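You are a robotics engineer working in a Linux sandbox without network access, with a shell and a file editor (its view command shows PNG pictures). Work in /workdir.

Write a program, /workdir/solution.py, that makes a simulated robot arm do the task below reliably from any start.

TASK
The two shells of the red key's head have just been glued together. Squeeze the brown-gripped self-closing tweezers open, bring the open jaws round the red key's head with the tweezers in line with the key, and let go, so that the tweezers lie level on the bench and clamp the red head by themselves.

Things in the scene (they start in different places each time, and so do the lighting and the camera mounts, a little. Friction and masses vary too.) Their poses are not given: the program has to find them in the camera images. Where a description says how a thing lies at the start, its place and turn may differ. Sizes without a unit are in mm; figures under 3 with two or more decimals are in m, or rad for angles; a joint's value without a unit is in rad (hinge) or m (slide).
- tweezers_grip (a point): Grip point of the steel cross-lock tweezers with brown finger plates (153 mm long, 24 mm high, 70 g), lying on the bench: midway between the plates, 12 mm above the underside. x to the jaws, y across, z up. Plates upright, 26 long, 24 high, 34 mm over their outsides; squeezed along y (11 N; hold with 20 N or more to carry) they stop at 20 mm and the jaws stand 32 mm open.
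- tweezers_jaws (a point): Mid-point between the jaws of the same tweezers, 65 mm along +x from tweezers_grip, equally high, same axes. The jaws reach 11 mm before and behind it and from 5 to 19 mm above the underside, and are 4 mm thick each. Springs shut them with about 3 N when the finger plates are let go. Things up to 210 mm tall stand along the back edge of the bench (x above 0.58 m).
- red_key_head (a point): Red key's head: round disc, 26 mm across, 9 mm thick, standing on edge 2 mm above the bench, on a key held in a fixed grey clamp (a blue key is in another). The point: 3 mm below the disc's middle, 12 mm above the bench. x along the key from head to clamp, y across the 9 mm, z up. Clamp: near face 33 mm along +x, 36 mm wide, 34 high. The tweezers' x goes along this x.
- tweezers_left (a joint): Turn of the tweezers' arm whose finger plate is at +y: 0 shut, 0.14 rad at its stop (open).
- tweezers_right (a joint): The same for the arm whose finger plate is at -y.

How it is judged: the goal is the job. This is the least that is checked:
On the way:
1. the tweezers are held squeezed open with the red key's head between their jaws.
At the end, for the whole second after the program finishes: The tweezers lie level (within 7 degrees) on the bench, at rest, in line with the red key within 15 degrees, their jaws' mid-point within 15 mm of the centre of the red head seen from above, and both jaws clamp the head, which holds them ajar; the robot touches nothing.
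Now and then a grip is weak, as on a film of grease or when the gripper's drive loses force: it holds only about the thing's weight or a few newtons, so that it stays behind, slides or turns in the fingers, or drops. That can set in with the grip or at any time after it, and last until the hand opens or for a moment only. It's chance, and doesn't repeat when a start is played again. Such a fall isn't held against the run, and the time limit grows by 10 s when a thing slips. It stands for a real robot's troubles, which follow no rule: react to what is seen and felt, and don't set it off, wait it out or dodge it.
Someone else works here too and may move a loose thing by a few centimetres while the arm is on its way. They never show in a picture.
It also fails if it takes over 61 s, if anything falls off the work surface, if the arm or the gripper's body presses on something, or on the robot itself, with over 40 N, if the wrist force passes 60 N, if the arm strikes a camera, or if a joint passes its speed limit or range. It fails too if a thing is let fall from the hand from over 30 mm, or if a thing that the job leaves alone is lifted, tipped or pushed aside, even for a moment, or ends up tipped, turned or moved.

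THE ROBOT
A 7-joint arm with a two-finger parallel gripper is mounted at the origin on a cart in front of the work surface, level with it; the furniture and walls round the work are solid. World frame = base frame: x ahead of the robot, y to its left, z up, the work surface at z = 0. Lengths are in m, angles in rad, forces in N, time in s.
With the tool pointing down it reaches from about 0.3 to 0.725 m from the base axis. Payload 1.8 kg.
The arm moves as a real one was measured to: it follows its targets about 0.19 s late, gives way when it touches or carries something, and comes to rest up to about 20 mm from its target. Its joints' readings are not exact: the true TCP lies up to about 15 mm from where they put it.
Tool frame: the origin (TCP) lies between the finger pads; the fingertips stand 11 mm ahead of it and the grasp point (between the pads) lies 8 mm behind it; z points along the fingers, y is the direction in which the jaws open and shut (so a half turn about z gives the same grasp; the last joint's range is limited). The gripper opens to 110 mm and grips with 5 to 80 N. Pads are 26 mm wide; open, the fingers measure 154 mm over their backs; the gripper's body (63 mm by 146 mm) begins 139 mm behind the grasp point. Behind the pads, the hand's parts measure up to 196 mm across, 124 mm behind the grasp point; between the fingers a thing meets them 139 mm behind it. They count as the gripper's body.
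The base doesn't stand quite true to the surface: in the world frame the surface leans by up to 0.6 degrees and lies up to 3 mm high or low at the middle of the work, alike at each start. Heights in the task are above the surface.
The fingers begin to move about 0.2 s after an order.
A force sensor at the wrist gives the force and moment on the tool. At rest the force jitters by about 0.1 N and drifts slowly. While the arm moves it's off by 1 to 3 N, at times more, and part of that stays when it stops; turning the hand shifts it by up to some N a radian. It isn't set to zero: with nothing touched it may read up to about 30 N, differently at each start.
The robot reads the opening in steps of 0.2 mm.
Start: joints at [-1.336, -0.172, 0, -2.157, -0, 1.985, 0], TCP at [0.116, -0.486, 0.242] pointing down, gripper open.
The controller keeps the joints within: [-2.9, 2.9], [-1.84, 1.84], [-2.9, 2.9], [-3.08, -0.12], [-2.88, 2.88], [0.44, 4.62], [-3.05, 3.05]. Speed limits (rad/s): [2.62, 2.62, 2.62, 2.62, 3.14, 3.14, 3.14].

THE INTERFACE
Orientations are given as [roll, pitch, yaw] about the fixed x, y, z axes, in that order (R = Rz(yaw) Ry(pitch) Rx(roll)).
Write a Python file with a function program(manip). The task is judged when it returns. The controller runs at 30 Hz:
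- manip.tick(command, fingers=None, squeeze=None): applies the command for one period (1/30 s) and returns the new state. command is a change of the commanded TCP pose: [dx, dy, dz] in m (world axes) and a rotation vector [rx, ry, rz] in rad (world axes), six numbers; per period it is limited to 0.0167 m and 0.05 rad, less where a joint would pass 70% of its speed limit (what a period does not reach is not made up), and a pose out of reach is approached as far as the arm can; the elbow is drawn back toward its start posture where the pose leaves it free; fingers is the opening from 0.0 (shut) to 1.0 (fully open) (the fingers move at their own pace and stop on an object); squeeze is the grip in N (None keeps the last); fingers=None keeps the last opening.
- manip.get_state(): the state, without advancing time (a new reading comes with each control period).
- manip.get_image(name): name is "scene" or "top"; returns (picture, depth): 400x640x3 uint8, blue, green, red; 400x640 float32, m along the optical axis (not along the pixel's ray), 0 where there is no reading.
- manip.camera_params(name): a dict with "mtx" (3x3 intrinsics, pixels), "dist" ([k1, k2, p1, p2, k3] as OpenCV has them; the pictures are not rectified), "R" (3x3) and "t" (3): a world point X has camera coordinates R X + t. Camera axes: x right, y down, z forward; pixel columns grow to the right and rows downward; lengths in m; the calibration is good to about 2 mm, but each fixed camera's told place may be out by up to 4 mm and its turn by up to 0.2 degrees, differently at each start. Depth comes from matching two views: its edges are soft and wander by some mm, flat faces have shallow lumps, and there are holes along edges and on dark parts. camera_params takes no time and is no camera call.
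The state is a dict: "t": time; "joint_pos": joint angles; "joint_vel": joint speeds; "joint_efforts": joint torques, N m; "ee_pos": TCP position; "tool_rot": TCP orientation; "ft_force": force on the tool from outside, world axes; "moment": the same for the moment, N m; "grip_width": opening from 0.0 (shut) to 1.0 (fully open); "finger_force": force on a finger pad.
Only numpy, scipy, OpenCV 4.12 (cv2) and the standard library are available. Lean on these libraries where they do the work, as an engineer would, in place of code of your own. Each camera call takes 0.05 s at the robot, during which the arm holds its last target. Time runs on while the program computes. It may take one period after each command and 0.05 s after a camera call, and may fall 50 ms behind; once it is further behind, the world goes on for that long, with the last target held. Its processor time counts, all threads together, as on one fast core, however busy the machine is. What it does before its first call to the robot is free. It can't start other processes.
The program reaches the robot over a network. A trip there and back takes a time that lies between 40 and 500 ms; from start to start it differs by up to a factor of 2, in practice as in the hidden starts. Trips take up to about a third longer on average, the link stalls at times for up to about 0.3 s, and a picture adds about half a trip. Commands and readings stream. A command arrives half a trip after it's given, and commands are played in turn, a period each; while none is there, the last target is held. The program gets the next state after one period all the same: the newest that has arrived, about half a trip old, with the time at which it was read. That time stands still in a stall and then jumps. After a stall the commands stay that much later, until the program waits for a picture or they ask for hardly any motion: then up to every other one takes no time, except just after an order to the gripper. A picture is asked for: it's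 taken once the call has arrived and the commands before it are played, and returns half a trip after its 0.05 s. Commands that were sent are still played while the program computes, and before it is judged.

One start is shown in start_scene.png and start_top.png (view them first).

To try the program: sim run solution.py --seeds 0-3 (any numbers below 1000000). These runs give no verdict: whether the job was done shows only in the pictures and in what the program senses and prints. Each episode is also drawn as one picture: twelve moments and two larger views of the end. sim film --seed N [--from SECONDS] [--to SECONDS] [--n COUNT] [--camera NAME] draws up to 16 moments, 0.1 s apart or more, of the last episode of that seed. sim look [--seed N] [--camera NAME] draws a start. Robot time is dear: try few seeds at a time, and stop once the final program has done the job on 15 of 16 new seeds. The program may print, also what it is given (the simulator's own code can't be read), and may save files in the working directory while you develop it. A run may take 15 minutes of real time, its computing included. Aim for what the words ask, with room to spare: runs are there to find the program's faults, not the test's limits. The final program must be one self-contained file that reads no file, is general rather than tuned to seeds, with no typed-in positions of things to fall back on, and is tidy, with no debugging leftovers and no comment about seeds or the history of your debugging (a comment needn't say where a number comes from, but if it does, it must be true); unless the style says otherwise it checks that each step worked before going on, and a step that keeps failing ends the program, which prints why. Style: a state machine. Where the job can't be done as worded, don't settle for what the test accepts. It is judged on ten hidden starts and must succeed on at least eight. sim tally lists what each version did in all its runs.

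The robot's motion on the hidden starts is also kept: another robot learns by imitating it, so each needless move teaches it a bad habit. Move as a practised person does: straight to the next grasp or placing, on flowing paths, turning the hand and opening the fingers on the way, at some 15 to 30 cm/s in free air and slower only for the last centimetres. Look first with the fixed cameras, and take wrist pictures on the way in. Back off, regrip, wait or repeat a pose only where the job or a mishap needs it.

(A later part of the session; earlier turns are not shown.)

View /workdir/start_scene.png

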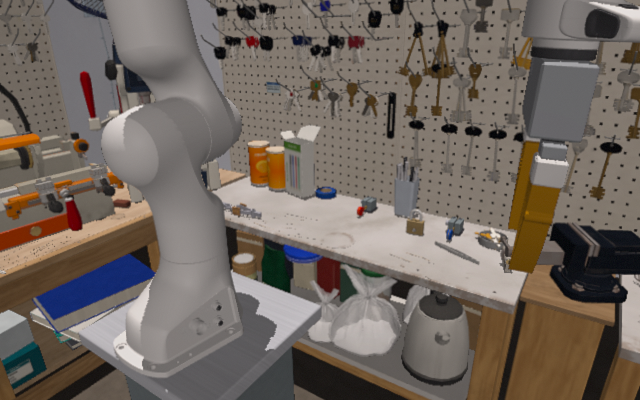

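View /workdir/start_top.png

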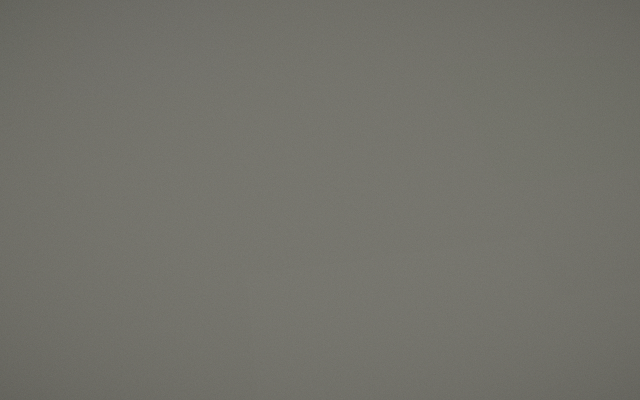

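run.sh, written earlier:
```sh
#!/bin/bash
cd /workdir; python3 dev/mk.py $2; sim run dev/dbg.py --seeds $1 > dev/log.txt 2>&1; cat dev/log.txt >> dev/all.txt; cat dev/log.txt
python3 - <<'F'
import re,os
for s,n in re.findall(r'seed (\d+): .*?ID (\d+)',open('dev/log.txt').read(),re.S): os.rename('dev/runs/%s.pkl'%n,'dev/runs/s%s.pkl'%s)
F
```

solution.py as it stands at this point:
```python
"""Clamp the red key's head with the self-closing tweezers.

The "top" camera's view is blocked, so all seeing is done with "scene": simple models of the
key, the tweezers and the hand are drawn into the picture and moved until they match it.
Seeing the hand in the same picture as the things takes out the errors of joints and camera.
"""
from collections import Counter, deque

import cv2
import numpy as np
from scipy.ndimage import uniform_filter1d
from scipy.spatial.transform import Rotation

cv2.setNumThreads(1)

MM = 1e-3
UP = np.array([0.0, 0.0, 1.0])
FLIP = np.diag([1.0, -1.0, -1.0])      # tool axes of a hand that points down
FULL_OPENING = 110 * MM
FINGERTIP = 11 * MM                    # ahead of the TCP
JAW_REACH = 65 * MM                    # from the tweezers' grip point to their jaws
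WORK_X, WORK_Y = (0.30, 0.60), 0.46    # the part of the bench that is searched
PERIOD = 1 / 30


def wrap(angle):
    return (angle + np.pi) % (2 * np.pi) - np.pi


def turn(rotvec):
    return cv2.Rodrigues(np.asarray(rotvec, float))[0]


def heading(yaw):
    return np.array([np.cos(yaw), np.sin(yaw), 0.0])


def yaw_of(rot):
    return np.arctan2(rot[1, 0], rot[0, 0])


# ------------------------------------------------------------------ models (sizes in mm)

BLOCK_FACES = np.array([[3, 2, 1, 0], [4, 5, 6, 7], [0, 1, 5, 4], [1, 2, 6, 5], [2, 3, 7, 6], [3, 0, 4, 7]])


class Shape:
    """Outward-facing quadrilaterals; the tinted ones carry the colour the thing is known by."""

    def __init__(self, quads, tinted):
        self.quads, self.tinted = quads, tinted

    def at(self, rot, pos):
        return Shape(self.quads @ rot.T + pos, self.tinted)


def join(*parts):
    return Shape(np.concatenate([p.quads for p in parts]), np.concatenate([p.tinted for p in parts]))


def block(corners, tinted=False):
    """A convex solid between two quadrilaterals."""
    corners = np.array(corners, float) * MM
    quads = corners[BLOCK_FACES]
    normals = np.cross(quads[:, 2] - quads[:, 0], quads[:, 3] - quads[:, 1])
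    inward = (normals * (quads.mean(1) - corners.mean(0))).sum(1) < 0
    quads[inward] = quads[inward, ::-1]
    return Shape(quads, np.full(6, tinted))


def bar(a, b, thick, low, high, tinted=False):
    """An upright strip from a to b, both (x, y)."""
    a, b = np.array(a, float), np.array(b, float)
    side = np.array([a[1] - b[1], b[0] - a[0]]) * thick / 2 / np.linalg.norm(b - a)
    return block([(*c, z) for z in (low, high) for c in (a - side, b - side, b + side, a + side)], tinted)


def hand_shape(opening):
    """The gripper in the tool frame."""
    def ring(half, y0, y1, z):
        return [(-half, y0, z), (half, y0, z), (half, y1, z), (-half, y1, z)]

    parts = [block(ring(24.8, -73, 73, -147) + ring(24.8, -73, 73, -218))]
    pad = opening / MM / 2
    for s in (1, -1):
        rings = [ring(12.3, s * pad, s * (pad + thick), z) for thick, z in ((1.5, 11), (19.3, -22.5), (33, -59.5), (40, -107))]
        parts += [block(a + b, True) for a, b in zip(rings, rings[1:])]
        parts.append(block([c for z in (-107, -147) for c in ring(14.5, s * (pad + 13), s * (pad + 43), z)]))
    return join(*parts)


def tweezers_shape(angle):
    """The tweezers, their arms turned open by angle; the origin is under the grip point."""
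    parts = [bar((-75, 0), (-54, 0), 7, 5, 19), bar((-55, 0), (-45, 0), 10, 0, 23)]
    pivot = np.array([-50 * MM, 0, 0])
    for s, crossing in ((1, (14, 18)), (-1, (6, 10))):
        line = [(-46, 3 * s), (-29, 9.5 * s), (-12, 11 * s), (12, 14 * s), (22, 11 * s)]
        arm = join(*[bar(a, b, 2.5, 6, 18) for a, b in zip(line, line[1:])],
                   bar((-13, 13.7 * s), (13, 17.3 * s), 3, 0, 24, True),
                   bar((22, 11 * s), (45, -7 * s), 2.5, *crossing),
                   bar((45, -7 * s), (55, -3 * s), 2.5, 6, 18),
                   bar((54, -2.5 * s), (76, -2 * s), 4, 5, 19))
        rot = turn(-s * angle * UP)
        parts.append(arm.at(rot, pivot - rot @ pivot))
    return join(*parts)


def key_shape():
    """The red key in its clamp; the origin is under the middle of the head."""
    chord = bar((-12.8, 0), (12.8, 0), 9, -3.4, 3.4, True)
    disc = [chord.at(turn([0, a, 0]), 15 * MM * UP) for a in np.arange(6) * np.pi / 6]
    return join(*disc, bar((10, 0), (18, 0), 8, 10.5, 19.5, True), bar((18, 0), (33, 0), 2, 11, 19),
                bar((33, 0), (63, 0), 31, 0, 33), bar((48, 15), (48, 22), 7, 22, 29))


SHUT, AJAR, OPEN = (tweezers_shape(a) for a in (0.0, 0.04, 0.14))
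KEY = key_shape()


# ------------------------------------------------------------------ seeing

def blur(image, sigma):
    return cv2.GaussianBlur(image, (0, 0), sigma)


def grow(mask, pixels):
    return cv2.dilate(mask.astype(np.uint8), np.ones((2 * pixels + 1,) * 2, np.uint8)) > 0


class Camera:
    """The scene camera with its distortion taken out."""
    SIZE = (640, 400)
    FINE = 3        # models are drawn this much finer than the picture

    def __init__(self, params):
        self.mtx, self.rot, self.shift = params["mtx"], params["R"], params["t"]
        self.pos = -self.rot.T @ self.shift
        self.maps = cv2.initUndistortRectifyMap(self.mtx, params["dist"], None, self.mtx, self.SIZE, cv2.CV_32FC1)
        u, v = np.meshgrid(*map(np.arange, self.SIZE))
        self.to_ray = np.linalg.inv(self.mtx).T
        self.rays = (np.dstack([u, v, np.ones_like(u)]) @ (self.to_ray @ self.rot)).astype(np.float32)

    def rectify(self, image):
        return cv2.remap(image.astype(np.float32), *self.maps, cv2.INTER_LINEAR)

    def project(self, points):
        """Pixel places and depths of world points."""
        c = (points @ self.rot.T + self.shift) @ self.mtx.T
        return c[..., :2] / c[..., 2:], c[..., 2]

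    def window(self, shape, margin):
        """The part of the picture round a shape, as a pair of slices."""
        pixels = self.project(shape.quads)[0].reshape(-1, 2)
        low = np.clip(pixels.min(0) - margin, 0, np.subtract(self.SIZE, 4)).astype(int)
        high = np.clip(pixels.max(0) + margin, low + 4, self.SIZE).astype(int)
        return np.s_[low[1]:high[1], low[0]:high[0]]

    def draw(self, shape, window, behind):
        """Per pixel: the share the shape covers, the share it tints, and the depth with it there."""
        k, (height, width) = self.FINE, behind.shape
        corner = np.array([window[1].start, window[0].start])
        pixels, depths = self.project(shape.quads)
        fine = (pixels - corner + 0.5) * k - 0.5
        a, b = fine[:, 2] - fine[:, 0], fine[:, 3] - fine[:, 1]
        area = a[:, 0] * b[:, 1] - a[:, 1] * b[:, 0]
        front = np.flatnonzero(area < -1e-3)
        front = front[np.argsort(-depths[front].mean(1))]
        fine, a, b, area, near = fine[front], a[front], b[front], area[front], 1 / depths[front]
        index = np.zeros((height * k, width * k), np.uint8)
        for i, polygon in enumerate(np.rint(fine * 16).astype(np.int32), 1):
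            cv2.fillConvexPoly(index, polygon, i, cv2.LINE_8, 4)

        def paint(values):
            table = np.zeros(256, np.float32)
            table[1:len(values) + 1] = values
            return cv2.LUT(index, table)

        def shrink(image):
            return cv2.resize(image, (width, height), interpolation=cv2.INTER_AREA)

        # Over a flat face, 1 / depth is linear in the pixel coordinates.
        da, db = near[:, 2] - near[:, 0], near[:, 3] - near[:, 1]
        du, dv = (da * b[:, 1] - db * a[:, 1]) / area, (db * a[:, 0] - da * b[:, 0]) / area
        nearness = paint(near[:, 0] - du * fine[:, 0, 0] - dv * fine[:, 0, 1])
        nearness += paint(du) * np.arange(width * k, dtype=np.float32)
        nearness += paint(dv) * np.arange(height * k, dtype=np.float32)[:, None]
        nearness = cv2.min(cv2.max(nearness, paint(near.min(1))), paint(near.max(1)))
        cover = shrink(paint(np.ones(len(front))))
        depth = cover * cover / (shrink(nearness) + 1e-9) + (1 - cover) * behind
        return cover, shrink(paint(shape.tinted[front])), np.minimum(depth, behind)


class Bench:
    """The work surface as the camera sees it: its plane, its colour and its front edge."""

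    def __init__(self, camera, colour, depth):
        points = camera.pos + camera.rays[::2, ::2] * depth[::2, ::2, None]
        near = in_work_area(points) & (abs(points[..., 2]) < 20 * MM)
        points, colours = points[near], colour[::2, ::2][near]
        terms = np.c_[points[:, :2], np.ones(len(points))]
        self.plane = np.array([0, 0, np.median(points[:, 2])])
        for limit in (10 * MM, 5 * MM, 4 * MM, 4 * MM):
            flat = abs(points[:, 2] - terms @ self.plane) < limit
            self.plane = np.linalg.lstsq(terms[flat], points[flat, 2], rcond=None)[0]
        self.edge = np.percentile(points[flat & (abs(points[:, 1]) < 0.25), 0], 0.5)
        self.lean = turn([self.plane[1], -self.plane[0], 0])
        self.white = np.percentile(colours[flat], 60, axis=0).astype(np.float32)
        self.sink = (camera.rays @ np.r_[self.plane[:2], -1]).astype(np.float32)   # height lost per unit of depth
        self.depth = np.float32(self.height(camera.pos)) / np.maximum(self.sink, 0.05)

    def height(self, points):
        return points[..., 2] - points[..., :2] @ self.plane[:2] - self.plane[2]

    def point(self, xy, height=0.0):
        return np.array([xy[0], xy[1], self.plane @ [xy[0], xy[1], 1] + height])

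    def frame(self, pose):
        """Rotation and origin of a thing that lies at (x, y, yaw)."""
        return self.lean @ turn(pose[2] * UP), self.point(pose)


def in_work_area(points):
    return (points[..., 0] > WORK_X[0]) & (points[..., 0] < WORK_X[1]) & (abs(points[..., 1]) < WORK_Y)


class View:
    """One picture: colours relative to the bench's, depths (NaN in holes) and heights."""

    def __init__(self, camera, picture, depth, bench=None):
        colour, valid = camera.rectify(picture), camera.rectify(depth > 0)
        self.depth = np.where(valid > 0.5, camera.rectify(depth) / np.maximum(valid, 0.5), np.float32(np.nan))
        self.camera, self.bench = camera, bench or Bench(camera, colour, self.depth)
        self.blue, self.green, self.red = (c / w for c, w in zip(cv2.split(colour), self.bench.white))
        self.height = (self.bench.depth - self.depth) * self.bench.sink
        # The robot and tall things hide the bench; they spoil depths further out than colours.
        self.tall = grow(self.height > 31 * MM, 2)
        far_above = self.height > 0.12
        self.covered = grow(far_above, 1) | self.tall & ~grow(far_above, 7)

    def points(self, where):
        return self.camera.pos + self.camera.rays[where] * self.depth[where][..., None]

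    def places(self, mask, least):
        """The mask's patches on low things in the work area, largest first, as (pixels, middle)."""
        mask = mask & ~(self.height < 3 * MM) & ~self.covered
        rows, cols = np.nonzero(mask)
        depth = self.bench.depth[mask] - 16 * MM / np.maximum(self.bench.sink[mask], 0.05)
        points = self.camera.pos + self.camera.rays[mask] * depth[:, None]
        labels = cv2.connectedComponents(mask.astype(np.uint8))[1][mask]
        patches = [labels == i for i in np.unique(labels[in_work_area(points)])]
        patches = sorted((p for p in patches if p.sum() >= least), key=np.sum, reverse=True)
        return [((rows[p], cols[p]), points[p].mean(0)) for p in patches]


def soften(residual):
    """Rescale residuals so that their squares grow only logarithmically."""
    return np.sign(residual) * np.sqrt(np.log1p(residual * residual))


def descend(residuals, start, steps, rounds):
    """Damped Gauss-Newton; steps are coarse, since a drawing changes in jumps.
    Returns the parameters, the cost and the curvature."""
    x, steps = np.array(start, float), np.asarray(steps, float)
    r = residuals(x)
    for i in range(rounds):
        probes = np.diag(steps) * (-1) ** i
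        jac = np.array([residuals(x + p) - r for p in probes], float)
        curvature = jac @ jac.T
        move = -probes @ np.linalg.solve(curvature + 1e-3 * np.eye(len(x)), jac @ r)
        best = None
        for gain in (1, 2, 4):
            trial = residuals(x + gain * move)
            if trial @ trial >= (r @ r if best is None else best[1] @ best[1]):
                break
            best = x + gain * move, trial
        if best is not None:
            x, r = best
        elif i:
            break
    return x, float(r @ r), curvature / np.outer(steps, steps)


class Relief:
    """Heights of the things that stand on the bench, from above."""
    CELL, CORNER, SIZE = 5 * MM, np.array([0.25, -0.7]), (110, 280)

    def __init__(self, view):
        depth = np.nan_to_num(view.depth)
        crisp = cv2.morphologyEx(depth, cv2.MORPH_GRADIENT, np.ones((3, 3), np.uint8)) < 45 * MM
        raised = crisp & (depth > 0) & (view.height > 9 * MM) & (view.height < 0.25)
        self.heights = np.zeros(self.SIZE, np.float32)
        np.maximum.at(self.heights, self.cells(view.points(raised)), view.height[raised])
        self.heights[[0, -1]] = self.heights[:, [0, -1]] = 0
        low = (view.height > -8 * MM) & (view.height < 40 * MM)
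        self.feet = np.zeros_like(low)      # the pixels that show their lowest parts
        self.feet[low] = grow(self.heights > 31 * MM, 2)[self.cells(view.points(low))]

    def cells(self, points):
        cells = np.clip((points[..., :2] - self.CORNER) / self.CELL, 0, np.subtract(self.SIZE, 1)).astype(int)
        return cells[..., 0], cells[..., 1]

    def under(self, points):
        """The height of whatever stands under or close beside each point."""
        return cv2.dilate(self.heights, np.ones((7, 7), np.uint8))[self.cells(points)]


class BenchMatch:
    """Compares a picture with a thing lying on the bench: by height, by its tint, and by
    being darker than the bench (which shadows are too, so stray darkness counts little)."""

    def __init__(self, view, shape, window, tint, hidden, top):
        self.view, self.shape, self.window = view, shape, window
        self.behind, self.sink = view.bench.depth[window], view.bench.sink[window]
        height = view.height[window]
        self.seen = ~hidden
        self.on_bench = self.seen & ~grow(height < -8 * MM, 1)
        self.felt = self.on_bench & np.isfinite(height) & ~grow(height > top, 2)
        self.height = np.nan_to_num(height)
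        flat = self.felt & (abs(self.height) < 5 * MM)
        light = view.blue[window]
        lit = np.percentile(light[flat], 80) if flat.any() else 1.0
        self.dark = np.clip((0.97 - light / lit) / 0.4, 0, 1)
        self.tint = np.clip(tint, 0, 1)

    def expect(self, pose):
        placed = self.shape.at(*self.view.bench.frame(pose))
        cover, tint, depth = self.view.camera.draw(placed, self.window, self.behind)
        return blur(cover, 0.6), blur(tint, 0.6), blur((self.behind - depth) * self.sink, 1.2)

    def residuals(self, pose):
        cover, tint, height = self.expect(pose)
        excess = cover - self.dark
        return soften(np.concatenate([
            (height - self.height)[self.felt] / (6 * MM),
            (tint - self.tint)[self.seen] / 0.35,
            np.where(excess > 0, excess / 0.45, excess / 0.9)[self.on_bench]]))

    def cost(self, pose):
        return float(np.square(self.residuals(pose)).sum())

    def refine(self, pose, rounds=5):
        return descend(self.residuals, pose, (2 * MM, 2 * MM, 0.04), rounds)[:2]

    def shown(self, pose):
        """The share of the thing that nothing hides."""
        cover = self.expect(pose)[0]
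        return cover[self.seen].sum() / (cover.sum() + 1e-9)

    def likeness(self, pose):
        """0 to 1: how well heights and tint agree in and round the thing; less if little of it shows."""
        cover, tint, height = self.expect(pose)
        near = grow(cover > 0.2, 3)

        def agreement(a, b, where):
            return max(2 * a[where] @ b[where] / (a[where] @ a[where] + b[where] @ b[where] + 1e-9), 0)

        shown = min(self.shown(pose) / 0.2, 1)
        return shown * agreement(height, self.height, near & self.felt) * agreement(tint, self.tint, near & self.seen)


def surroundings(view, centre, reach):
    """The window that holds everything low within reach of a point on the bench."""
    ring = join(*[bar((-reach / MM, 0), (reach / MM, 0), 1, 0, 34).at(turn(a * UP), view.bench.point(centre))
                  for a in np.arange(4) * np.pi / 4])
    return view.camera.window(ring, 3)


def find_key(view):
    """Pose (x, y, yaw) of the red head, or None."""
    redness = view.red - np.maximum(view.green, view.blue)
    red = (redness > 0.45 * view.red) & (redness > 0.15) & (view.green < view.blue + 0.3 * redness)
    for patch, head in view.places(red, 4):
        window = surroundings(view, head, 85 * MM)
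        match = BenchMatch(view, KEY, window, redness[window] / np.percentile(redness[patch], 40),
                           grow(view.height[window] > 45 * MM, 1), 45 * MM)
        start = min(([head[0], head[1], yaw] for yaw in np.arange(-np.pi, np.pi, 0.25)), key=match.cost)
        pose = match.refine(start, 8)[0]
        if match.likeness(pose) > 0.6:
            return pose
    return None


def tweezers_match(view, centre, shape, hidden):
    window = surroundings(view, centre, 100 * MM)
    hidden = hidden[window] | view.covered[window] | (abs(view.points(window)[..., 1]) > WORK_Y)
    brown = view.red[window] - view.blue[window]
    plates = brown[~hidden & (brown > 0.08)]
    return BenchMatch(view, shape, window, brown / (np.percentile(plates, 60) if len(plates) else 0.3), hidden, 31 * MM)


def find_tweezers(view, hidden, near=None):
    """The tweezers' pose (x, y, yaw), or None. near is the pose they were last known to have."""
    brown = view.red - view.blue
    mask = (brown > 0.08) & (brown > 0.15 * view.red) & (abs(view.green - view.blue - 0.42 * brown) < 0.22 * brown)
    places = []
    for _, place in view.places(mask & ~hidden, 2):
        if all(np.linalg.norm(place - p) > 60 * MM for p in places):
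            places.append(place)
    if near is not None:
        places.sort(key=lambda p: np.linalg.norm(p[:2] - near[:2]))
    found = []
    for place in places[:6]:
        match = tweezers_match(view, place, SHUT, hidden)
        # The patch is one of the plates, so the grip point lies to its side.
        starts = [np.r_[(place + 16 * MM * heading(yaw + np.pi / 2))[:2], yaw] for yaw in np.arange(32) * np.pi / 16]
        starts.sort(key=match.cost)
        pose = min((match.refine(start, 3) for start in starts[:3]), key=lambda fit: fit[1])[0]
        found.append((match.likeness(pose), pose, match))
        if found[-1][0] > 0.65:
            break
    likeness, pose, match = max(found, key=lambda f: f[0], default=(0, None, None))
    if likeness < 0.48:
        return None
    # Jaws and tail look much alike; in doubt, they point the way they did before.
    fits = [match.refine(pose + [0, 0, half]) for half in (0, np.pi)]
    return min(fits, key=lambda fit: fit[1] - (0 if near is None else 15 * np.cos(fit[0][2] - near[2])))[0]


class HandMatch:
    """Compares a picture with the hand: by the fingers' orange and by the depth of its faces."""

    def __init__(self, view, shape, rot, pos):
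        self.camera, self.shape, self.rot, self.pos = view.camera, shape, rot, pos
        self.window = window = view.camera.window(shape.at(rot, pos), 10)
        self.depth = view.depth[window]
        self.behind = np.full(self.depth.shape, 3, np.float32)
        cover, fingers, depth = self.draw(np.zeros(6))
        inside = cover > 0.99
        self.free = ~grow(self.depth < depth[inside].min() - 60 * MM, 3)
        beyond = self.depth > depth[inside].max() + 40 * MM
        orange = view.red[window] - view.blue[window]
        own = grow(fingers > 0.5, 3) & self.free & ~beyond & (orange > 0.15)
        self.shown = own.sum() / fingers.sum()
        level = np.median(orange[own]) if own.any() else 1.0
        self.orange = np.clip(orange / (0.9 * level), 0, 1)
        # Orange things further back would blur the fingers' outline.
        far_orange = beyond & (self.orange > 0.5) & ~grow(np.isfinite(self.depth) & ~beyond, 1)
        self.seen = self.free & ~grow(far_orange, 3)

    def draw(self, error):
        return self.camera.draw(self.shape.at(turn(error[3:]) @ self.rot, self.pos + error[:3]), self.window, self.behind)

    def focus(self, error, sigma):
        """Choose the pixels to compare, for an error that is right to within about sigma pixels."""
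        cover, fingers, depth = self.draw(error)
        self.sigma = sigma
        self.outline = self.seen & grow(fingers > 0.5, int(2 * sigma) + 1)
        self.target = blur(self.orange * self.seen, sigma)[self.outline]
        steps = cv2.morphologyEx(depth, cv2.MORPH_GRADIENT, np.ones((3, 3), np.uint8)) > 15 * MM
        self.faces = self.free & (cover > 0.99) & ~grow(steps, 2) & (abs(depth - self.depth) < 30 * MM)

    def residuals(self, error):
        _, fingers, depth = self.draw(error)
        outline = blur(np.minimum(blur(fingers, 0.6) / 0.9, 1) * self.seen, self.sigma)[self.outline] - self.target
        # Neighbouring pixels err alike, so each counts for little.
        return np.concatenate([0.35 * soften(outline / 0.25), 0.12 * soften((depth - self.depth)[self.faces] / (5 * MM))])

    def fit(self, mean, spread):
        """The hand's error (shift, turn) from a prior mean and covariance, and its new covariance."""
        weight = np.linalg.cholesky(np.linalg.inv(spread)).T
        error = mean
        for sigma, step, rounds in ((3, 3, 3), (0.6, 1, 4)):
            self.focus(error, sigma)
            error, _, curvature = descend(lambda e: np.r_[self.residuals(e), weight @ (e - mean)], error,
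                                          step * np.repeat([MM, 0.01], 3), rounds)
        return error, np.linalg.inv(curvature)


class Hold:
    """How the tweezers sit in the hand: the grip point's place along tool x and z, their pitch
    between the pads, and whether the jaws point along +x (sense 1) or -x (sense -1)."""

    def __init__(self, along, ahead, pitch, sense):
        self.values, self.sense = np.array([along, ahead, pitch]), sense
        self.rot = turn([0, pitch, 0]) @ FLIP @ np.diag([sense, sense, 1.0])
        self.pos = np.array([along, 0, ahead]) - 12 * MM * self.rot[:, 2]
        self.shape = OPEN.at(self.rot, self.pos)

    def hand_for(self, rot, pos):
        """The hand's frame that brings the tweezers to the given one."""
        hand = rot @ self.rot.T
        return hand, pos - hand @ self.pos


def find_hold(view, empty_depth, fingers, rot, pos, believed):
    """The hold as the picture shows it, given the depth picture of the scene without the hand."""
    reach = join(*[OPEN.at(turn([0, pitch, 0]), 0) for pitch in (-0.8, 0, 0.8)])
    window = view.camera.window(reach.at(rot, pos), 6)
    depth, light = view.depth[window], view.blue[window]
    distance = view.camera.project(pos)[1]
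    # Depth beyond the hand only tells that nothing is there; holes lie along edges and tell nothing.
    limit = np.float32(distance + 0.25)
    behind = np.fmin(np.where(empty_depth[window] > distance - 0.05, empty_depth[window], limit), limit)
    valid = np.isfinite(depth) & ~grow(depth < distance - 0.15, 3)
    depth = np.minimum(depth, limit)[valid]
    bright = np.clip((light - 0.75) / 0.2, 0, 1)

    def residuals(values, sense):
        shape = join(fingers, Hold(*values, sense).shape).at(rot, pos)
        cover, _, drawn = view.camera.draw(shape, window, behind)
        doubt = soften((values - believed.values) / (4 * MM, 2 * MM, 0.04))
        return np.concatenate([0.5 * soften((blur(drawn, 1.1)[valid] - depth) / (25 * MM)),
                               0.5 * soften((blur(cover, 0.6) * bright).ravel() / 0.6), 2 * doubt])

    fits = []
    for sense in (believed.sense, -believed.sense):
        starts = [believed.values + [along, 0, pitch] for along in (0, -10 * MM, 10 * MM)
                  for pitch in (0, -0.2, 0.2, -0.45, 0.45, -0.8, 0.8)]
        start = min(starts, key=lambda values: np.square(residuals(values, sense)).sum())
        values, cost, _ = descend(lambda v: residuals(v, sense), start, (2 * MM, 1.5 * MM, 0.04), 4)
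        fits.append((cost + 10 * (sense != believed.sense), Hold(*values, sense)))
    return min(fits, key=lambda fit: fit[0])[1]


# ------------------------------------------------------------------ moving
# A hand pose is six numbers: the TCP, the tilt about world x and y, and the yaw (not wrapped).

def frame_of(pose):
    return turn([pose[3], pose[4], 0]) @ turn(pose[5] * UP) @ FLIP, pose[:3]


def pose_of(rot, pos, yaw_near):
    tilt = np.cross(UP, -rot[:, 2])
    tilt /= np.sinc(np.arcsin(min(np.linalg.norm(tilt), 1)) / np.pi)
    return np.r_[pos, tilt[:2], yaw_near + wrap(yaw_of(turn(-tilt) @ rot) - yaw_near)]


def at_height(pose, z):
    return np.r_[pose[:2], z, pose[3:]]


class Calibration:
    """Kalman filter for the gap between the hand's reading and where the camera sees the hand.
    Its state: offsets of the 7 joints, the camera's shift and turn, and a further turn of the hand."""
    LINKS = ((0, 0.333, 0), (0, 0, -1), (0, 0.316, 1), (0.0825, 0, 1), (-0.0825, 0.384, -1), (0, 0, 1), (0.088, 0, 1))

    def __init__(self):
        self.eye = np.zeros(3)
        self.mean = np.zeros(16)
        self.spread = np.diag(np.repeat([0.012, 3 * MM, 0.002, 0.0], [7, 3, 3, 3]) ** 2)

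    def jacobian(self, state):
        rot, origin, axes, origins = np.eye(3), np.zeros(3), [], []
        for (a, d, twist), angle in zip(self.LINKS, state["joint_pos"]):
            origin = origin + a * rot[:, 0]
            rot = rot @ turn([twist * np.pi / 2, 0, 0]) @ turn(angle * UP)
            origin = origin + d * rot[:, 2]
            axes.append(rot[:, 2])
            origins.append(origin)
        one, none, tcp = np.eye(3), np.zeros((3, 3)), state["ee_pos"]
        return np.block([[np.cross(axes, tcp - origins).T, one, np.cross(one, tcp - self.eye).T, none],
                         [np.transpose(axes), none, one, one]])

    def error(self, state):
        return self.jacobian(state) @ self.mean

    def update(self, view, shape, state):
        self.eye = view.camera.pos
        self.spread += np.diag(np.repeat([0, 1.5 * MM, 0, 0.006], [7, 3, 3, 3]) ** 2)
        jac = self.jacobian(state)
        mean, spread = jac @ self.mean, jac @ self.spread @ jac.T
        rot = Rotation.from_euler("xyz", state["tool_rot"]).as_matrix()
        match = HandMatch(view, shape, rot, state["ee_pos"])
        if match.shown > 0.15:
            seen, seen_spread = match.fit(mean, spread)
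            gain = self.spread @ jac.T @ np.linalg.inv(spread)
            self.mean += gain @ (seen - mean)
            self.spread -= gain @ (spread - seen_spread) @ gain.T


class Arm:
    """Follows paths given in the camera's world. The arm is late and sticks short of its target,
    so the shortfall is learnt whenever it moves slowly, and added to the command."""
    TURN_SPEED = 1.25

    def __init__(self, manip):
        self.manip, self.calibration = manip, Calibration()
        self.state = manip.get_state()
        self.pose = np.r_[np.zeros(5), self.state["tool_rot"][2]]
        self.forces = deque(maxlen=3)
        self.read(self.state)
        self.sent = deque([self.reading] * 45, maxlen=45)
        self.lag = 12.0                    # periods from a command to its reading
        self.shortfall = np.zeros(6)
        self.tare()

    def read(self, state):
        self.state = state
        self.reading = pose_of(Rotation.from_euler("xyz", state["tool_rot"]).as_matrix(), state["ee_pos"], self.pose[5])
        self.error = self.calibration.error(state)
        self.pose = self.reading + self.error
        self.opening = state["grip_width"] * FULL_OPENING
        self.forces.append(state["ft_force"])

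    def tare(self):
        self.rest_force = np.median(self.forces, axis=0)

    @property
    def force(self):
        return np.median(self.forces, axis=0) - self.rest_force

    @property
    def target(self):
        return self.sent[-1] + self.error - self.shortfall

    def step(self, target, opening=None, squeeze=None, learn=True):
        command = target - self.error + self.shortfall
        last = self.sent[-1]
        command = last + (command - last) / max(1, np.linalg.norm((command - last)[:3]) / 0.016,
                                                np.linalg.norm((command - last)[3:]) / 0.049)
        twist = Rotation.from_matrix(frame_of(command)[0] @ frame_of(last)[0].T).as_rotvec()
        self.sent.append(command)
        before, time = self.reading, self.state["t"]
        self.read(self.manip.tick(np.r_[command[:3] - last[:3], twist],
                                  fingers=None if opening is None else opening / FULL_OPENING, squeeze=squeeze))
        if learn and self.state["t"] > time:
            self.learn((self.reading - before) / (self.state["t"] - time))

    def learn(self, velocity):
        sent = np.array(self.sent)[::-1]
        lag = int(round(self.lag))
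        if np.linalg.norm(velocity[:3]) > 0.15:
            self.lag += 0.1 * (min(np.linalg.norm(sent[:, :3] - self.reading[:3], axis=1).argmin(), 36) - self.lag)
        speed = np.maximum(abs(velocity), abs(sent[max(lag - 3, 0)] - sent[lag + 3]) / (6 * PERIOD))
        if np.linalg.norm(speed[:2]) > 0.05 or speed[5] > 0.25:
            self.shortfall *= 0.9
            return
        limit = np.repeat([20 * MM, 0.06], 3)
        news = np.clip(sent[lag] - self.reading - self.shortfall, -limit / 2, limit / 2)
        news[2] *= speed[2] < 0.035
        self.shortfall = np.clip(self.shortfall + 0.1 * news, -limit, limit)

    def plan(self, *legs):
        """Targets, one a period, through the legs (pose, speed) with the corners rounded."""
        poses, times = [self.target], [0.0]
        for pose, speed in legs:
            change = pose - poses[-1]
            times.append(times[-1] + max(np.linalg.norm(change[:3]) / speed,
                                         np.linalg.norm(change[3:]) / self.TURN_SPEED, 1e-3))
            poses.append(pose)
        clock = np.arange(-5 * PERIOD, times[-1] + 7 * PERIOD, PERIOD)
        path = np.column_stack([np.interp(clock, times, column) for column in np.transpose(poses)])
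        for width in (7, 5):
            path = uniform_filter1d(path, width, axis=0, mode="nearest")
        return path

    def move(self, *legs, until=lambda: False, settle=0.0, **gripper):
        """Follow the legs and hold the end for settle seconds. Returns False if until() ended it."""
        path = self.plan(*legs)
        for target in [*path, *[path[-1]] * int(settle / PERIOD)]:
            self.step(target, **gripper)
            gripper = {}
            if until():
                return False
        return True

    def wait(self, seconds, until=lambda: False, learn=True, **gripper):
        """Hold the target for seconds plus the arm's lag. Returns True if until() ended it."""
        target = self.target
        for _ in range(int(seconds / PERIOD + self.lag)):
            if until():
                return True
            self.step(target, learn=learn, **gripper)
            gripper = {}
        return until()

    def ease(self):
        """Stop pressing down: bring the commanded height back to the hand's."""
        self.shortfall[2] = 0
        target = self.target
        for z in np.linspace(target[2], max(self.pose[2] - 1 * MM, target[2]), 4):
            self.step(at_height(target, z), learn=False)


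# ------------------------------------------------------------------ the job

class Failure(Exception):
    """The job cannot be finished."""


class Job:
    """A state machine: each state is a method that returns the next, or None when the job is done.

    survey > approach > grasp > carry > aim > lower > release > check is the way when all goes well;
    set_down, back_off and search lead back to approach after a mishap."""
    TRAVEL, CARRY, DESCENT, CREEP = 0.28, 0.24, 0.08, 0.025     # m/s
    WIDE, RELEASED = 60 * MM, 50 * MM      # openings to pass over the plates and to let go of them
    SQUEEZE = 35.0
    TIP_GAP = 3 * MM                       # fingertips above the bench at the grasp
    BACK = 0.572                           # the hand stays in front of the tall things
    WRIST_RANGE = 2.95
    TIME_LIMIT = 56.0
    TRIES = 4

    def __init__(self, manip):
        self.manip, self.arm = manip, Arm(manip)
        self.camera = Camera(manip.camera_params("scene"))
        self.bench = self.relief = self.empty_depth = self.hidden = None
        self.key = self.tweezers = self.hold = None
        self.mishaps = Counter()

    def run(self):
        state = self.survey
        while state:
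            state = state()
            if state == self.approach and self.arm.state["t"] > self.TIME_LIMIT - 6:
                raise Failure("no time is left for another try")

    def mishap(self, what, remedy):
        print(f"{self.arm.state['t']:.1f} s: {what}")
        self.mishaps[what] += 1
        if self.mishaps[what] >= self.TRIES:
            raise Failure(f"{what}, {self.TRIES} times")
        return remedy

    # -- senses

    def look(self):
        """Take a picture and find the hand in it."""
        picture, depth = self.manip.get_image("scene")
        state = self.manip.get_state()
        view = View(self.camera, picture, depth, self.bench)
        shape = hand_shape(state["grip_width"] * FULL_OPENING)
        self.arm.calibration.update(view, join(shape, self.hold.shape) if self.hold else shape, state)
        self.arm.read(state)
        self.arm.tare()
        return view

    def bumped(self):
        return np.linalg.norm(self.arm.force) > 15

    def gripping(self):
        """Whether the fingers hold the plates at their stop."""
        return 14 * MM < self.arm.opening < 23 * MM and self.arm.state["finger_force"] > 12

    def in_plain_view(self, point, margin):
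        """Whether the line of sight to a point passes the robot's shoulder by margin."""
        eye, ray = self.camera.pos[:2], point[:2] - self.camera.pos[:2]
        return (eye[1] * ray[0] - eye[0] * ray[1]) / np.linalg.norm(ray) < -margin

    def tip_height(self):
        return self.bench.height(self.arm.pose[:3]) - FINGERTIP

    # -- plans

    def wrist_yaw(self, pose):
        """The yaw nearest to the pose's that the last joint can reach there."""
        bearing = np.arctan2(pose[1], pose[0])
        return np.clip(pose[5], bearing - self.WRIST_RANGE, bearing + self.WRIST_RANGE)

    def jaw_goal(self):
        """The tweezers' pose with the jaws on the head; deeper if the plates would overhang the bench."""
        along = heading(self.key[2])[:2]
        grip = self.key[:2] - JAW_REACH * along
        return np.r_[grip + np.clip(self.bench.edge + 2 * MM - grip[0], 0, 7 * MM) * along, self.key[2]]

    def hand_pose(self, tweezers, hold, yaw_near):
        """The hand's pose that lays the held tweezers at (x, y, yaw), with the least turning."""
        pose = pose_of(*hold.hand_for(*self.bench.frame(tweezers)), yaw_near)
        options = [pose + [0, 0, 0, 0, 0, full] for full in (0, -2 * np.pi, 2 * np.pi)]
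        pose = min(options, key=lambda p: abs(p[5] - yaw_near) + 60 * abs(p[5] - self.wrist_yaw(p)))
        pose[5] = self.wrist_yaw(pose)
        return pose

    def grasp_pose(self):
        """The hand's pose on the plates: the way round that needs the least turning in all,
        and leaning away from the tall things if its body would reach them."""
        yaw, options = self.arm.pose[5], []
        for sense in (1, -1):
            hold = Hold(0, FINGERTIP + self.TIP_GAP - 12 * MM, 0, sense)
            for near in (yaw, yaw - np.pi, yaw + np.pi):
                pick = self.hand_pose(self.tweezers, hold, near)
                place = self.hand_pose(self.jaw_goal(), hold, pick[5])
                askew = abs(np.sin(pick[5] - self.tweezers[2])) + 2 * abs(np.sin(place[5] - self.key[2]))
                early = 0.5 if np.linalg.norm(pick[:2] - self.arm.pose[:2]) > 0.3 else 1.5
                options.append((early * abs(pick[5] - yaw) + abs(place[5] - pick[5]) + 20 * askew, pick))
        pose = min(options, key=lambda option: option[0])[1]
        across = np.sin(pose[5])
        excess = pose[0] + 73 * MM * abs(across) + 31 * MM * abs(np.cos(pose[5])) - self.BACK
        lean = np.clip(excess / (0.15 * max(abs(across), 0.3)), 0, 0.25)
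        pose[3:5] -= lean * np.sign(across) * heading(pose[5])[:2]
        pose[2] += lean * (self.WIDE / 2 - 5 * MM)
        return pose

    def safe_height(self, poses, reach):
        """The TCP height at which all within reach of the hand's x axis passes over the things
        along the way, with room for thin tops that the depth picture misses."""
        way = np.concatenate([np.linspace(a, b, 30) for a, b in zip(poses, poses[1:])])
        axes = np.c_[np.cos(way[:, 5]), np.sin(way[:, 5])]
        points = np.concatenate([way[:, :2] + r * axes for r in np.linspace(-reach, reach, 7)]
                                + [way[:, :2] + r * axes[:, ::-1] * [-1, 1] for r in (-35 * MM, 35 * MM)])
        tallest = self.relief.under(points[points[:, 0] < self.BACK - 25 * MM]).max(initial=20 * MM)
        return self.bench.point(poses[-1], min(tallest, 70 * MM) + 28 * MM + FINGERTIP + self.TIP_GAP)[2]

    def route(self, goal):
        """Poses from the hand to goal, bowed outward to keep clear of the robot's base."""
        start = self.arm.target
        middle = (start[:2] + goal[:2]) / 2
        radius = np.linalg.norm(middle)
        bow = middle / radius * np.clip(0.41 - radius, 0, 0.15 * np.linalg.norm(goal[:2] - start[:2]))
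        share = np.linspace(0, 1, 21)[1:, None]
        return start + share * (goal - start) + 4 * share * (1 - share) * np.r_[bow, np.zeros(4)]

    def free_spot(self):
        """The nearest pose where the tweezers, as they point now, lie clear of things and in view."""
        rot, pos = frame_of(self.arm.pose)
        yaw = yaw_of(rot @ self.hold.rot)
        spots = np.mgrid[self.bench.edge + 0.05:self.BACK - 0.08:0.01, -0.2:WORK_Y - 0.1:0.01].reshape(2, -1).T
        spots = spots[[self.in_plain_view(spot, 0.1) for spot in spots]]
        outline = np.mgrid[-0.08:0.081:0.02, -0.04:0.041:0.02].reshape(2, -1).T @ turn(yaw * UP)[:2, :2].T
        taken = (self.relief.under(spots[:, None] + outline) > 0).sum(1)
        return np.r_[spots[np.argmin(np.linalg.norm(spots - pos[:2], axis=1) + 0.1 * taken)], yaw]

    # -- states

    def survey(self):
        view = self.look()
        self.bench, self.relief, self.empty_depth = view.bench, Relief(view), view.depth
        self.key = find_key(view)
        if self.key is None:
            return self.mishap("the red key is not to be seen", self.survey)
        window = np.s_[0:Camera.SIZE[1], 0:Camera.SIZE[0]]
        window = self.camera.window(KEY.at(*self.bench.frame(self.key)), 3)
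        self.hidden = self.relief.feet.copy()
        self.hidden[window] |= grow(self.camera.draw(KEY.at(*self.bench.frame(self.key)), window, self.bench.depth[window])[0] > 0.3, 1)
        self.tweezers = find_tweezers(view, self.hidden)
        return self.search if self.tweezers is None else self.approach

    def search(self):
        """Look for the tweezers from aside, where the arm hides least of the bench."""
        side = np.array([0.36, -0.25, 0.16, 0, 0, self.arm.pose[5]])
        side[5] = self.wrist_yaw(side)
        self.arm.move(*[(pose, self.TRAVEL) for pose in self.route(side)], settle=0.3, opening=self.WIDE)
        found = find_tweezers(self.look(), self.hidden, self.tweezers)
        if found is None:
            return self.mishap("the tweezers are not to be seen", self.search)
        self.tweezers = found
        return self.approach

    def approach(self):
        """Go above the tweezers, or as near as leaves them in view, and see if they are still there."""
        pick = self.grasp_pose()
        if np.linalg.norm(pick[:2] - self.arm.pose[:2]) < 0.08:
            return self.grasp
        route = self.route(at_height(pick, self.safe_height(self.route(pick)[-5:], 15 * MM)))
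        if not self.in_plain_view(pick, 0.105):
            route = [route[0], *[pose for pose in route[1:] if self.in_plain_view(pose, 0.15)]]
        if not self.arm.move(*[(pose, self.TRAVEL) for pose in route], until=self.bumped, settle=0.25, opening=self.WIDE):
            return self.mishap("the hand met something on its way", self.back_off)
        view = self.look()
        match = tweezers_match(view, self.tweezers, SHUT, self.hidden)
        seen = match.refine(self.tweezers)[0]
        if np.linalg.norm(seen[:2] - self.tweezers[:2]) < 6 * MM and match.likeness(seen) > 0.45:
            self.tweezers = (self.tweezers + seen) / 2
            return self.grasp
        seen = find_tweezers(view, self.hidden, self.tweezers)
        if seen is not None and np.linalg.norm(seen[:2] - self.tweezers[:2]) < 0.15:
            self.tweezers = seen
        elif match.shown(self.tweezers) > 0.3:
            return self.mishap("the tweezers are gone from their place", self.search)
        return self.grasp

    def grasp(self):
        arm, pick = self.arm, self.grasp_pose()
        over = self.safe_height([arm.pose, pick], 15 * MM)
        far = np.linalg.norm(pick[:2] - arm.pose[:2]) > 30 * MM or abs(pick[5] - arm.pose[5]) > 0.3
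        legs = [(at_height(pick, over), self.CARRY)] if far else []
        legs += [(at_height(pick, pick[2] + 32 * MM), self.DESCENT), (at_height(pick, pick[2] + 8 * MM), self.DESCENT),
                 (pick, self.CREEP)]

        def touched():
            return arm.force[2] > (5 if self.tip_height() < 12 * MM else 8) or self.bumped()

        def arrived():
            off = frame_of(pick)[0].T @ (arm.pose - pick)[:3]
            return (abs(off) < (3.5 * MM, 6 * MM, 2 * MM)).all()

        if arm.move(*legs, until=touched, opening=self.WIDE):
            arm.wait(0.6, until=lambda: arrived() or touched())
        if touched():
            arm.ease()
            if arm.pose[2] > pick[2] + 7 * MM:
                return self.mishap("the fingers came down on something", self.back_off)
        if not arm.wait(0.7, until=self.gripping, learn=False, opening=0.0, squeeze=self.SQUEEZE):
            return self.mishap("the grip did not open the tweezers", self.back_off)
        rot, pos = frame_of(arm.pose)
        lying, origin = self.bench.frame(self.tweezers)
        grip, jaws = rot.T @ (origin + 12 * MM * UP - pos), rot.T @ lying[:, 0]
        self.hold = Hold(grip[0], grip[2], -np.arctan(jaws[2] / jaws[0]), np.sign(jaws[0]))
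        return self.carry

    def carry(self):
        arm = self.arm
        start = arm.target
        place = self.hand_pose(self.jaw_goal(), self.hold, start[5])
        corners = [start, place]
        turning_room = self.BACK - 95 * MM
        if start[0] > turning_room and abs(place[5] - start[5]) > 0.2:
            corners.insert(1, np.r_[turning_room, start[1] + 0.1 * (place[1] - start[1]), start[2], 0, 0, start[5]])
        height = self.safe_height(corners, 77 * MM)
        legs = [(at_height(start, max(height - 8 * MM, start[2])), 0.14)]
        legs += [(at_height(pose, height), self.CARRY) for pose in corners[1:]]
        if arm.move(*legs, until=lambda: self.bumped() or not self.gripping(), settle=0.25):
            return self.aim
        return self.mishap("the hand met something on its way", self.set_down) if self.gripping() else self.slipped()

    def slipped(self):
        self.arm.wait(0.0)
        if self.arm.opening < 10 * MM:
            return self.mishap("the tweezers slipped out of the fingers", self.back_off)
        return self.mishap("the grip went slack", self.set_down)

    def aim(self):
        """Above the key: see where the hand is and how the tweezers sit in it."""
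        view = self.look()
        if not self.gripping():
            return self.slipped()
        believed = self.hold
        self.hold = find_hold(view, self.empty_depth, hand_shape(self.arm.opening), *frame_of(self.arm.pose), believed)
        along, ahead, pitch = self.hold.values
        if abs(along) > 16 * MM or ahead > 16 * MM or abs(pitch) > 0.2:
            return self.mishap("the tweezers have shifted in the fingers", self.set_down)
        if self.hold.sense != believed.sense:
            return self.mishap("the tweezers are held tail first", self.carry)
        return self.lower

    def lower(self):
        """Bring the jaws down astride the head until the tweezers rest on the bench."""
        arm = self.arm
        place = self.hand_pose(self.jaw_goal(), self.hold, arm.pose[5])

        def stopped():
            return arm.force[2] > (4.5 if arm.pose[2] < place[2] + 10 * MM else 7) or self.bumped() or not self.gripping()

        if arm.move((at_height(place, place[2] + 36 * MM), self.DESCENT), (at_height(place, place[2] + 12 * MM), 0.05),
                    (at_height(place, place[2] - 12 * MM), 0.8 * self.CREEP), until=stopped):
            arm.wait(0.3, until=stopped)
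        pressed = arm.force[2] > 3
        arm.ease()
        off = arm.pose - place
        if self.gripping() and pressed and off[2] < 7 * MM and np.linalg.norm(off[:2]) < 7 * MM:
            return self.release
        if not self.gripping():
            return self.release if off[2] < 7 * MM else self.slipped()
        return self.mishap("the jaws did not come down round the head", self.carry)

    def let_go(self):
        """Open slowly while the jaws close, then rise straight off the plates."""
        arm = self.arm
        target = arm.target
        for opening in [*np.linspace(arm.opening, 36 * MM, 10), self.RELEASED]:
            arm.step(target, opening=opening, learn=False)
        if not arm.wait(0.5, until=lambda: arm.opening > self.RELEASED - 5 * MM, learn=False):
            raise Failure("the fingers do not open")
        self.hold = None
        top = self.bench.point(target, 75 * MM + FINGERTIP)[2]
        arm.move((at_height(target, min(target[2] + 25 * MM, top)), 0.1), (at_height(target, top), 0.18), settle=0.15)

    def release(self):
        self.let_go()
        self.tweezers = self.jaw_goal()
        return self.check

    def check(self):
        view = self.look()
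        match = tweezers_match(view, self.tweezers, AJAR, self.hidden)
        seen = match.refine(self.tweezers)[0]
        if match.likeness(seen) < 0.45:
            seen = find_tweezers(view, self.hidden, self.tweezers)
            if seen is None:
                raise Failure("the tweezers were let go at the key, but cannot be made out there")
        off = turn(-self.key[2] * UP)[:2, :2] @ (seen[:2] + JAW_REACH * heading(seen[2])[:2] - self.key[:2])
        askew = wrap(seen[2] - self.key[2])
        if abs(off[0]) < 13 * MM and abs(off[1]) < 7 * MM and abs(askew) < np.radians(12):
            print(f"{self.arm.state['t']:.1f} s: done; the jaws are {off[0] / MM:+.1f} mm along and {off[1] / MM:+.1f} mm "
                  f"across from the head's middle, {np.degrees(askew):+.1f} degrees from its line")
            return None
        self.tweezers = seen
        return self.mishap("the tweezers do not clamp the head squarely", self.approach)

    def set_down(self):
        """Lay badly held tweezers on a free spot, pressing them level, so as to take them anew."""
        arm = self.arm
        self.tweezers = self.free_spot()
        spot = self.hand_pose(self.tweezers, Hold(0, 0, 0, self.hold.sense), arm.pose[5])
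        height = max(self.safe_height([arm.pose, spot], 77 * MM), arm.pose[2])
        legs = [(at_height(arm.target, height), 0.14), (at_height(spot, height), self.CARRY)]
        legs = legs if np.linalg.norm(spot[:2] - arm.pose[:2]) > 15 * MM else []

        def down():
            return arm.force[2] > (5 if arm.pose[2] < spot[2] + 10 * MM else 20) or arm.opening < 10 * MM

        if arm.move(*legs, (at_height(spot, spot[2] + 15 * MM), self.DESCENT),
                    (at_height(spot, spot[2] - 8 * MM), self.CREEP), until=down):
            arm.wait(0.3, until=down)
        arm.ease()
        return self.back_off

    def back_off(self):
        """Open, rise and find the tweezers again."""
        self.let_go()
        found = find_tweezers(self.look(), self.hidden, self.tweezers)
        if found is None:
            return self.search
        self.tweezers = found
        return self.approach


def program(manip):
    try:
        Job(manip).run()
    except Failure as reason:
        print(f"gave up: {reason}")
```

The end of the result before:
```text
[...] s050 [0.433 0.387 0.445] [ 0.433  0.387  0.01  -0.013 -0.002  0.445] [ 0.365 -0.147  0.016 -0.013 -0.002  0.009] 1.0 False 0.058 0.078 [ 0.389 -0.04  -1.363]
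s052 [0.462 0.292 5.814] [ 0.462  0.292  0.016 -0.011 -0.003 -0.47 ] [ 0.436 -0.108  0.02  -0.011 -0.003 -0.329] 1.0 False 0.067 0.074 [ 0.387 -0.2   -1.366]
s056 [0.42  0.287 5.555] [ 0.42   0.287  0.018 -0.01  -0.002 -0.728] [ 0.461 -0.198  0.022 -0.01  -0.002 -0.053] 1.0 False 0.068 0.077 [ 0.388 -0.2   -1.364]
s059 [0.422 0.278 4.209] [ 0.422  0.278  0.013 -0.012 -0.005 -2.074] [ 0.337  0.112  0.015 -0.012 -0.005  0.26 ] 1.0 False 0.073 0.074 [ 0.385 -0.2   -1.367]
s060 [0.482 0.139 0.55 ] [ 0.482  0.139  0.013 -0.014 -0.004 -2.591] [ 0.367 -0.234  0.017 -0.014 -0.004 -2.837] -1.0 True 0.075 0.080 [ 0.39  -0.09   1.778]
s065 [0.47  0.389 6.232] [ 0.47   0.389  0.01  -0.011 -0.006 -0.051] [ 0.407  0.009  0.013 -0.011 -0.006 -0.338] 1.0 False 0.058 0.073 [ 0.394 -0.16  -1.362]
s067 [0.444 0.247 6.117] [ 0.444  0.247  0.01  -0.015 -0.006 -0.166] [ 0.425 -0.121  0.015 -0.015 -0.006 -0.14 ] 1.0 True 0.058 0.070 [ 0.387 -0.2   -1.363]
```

```bash
cd /workdir/dev; python3 - <<'E'
s=open('full.py').read()
s=s.replace('''            return arm.force[2] > (4.5 if arm.pose[2] < place[2] + 10 * MM else 7) or self.bumped() or not self.gripping()
''','''            above = arm.pose[2] - place[2]
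            # Once the jaws are astride the head, a slack grip only lets them close on it early.
            return arm.force[2] > (4.5 if above < 10 * MM else 7) or self.bumped() or (above > 18 * MM and not self.gripping())
''')
s=s.replace('''        window = np.s_[0:Camera.SIZE[1], 0:Camera.SIZE[0]]
        window = self.camera.window(KEY.at(*self.bench.frame(self.key)), 3)
        self.hidden = self.relief.feet.copy()
        self.hidden[window] |= grow(self.camera.draw(KEY.at(*self.bench.frame(self.key)), window, self.bench.depth[window])[0] > 0.3, 1)
''','''        key = KEY.at(*self.bench.frame(self.key))
        window = self.camera.window(key, 3)
        self.hidden = self.relief.feet.copy()
        self.hidden[window] |= grow(self.camera.draw(key, window, self.bench.depth[window])[0] > 0.3, 1)
''')
open('full.py','w').write(s)
E
./run.sh 1,21,37
```

```text
seed 1: ran (16.36 s, 0.57 s of it while the program computed)
  peaks (forces smoothed over 0.04 s; joint_speed as a share of its limit): {'wrist_N': 11.22, 'joint_speed': 0.38}
  printed:
    state survey 0.0 [ 0.116 -0.486  0.241  0.002  0.001 -1.336] 110.026 12.0
    hand 0.818 [0. 0. 0. 0. 0. 0.] [  6.154   8.507  -7.651  34.104 -14.239 -27.266]
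    found [ 0.406 -0.186 -0.09 ] [0.462 0.238 7.36 ] 0.342
    state approach 0.233 [ 0.122 -0.477  0.233  0.036 -0.014 -1.363] 110.026 12.0
    hand 0.816 [ -7.732  -0.5    -6.038   9.006  29.081 -33.904] [ -8.907   3.897  -4.719  17.251  27.861 -33.983]
    relook [0.462 0.238 7.36 ] [0. 0. 0.] 0.88
    state grasp 4.533 [ 0.453  0.236  0.075 -0.013  0.016 -2.063] 60.06 12.682
    closing [ 1.451  0.046  1.881 -4.099  0.776  1.552] [ 0.099 -1.411 -0.147]
    held [ 0.002  0.002 -0.008] -1.0
    state carry 6.95 [ 0.464  0.24   0.013 -0.022 -0.012 -2.06 ] 18.506 12.682
    state aim 9.808 [ 0.345 -0.171  0.073  0.011  0.009 -3.203] 18.338 11.989
    hand 0.974 [ -5.209   8.454  -5.084  28.749  15.243 -34.954] [ -3.79    8.088  -5.68   33.765   9.847 -30.085]
    hold -1.0 [0.002 0.003 0.002] 251.972
    hold 1.0 [ 0.012 -0.    -0.546] 449.669
    state lower 10.175 [ 0.345 -0.176  0.073  0.014  0.003 -3.219] 18.338 11.989
    touch [-0.728 -1.887 -1.524 -7.487  2.684  1.312] [-3.274  3.946  8.921]
    state release 12.642 [ 0.346 -0.182  0.016 -0.019 -0.006 -3.23 ] 18.506 11.989
    state check 14.533 [ 0.353 -0.182  0.064 -0.015 -0.014 -3.239] 49.966 12.812
    hand 0.974 [ -3.487   8.195  -6.087  35.728   8.156 -30.003] [ -2.523   8.337  -7.687  32.926   6.535 -32.926]
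    check [ 0.349 -0.183 -0.046] 0.914
    14.9 s: done; the jaws are +7.2 mm along and +1.1 mm across from the head's middle, +2.5 degrees from its line
    ID 207120
seed 21: ran (16.2 s, 0.44 s of it while the program computed)
  peaks (forces smoothed over 0.04 s; joint_speed as a share of its limit): {'wrist_N': 7.48, 'joint_speed': 0.24}
  printed:
    state survey 0.0 [ 0.116 -0.486  0.241  0.002  0.001 -1.336] 110.026 12.0
    hand 0.833 [0. 0. 0. 0. 0. 0.] [  3.461   9.317  -0.883  34.388 -11.352 -24.399]
    found [ 0.484  0.171 -0.306] [0.456 0.401 5.871] 0.341
    state approach 0.275 [ 0.12  -0.476  0.24   0.037 -0.011 -1.36 ] 110.026 12.0
    hand 0.942 [ -6.704   0.842   0.126  15.525  24.976 -29.842] [ -9.319   7.059   1.586  20.636  21.548 -30.71 ]
    relook [0.454 0.401 5.82 ] [-0.002  0.    -0.052] 0.317
    refound None
    state grasp 4.092 [ 0.444  0.127  0.12   0.008  0.004 -0.695] 60.06 14.037
    closing [ -0.765  -6.14    0.527 -17.365  -0.674   1.475] [-1.358 -2.111  2.862]
    held [-0.003  0.002 -0.015] 1.0
    state carry 7.55 [ 0.459  0.399  0.019 -0.022 -0.02  -0.42 ] 18.674 14.001
    state aim 9.458 [ 0.435  0.208  0.071 -0.035 -0.004 -0.327] 18.338 15.43
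    hand 0.721 [ -9.773   3.505   1.068   9.068  21.557 -32.808] [ -7.824   1.885   2.144  14.094  21.402 -32.803]
    hold 1.0 [-0.007  0.003 -0.019] 124.233
    hold -1.0 [-0.004  0.003 -0.047] 241.502
    state lower 9.933 [ 0.427  0.183  0.075 -0.028 -0.007 -0.317] 18.338 15.43
    touch [-1.861  1.174 -0.203  6.924  2.565  2.008] [-3.999  0.259  8.921]
    state release 12.358 [ 0.426  0.19   0.021 -0.009 -0.025 -0.303] 18.338 15.43
    state check 14.3 [ 0.437  0.193  0.062 -0.01  -0.041 -0.302] 49.966 15.584
    hand 0.647 [ -7.665   1.782   1.874  14.808  21.766 -32.552] [ -7.176   2.167   1.421  16.899  15.888 -35.964]
    check [ 0.418  0.185 -0.244] 0.913
    14.7 s: done; the jaws are -2.1 mm along and -2.0 mm across from the head's middle, +3.6 degrees from its line
    ID 202134
seed 37: ran (15.24 s, 0.42 s of it while the program computed)
  peaks (forces smoothed over 0.04 s; joint_speed as a share of its limit): {'wrist_N': 8.44, 'joint_speed': 0.39}
  printed:
    state survey 0.0 [ 0.116 -0.486  0.241  0.002  0.001 -1.336] 110.026 12.0
    hand 0.719 [0. 0. 0. 0. 0. 0.] [  5.192  11.036  -8.14   26.018  -4.316 -29.824]
    found [ 0.46  -0.301 -0.299] [0.523 0.198 5.106] 0.343
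    state approach 0.183 [ 0.121 -0.475  0.233  0.028 -0.004 -1.366] 110.026 12.0
    hand 1.145 [ -7.142   0.682  -8.126   4.55   27.832 -34.683] [ -7.841   0.4    -9.534  -0.596  29.665 -41.58 ]
    relook [0.523 0.198 5.106] [0. 0. 0.] 0.896
    state grasp 4.233 [ 0.514  0.193  0.053  0.05  -0.183 -1.184] 60.06 11.437
    closing [-1.917 -0.692  1.592 -2.787  5.418  3.096] [-5.189 -1.831  6.679]
    held [-0.001  0.009 -0.009] 1.0
    state carry 6.133 [ 0.523  0.198  0.017  0.058 -0.21  -1.171] 19.011 11.437
    state aim 9.3 [ 0.391 -0.28   0.08  -0.021 -0.011 -0.321] 18.674 10.77
    hand 0.956 [ -4.538  10.039  -8.413  17.379  17.141 -40.901] [ -4.067   8.732  -6.897  26.765  10.211 -43.519]
    hold 1.0 [-0.004  0.006 -0.011] 144.072
    hold -1.0 [-0.017  0.006 -0.072] 378.075
    state lower 9.575 [ 0.393 -0.281  0.08  -0.013 -0.015 -0.31 ] 18.674 10.77
    touch [ 1.124 -1.442  4.04   0.332  1.854  0.006] [-0.842  2.406  4.78 ]
    state release 11.717 [ 0.403 -0.285  0.025 -0.019 -0.015 -0.298] 18.674 10.77
    state check 13.517 [ 0.412 -0.285  0.075 -0.017 -0.042 -0.296] 49.966 11.374
    hand 0.897 [ -3.893   8.821  -7.207  28.133   9.623 -43.291] [ -2.517   9.71   -7.945  24.922  12.964 -41.432]
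    check [ 0.401 -0.285 -0.273] 0.936
    13.8 s: done; the jaws are +4.1 mm along and -0.2 mm across from the head's middle, +1.5 degrees from its line
    ID 203896
seed 1 drawn, picture: /workdir/pics/film_33_1.png
seed 21 drawn, picture: /workdir/pics/film_33_21.png
seed 37 drawn, picture: /workdir/pics/film_33_37.png
3 run
```

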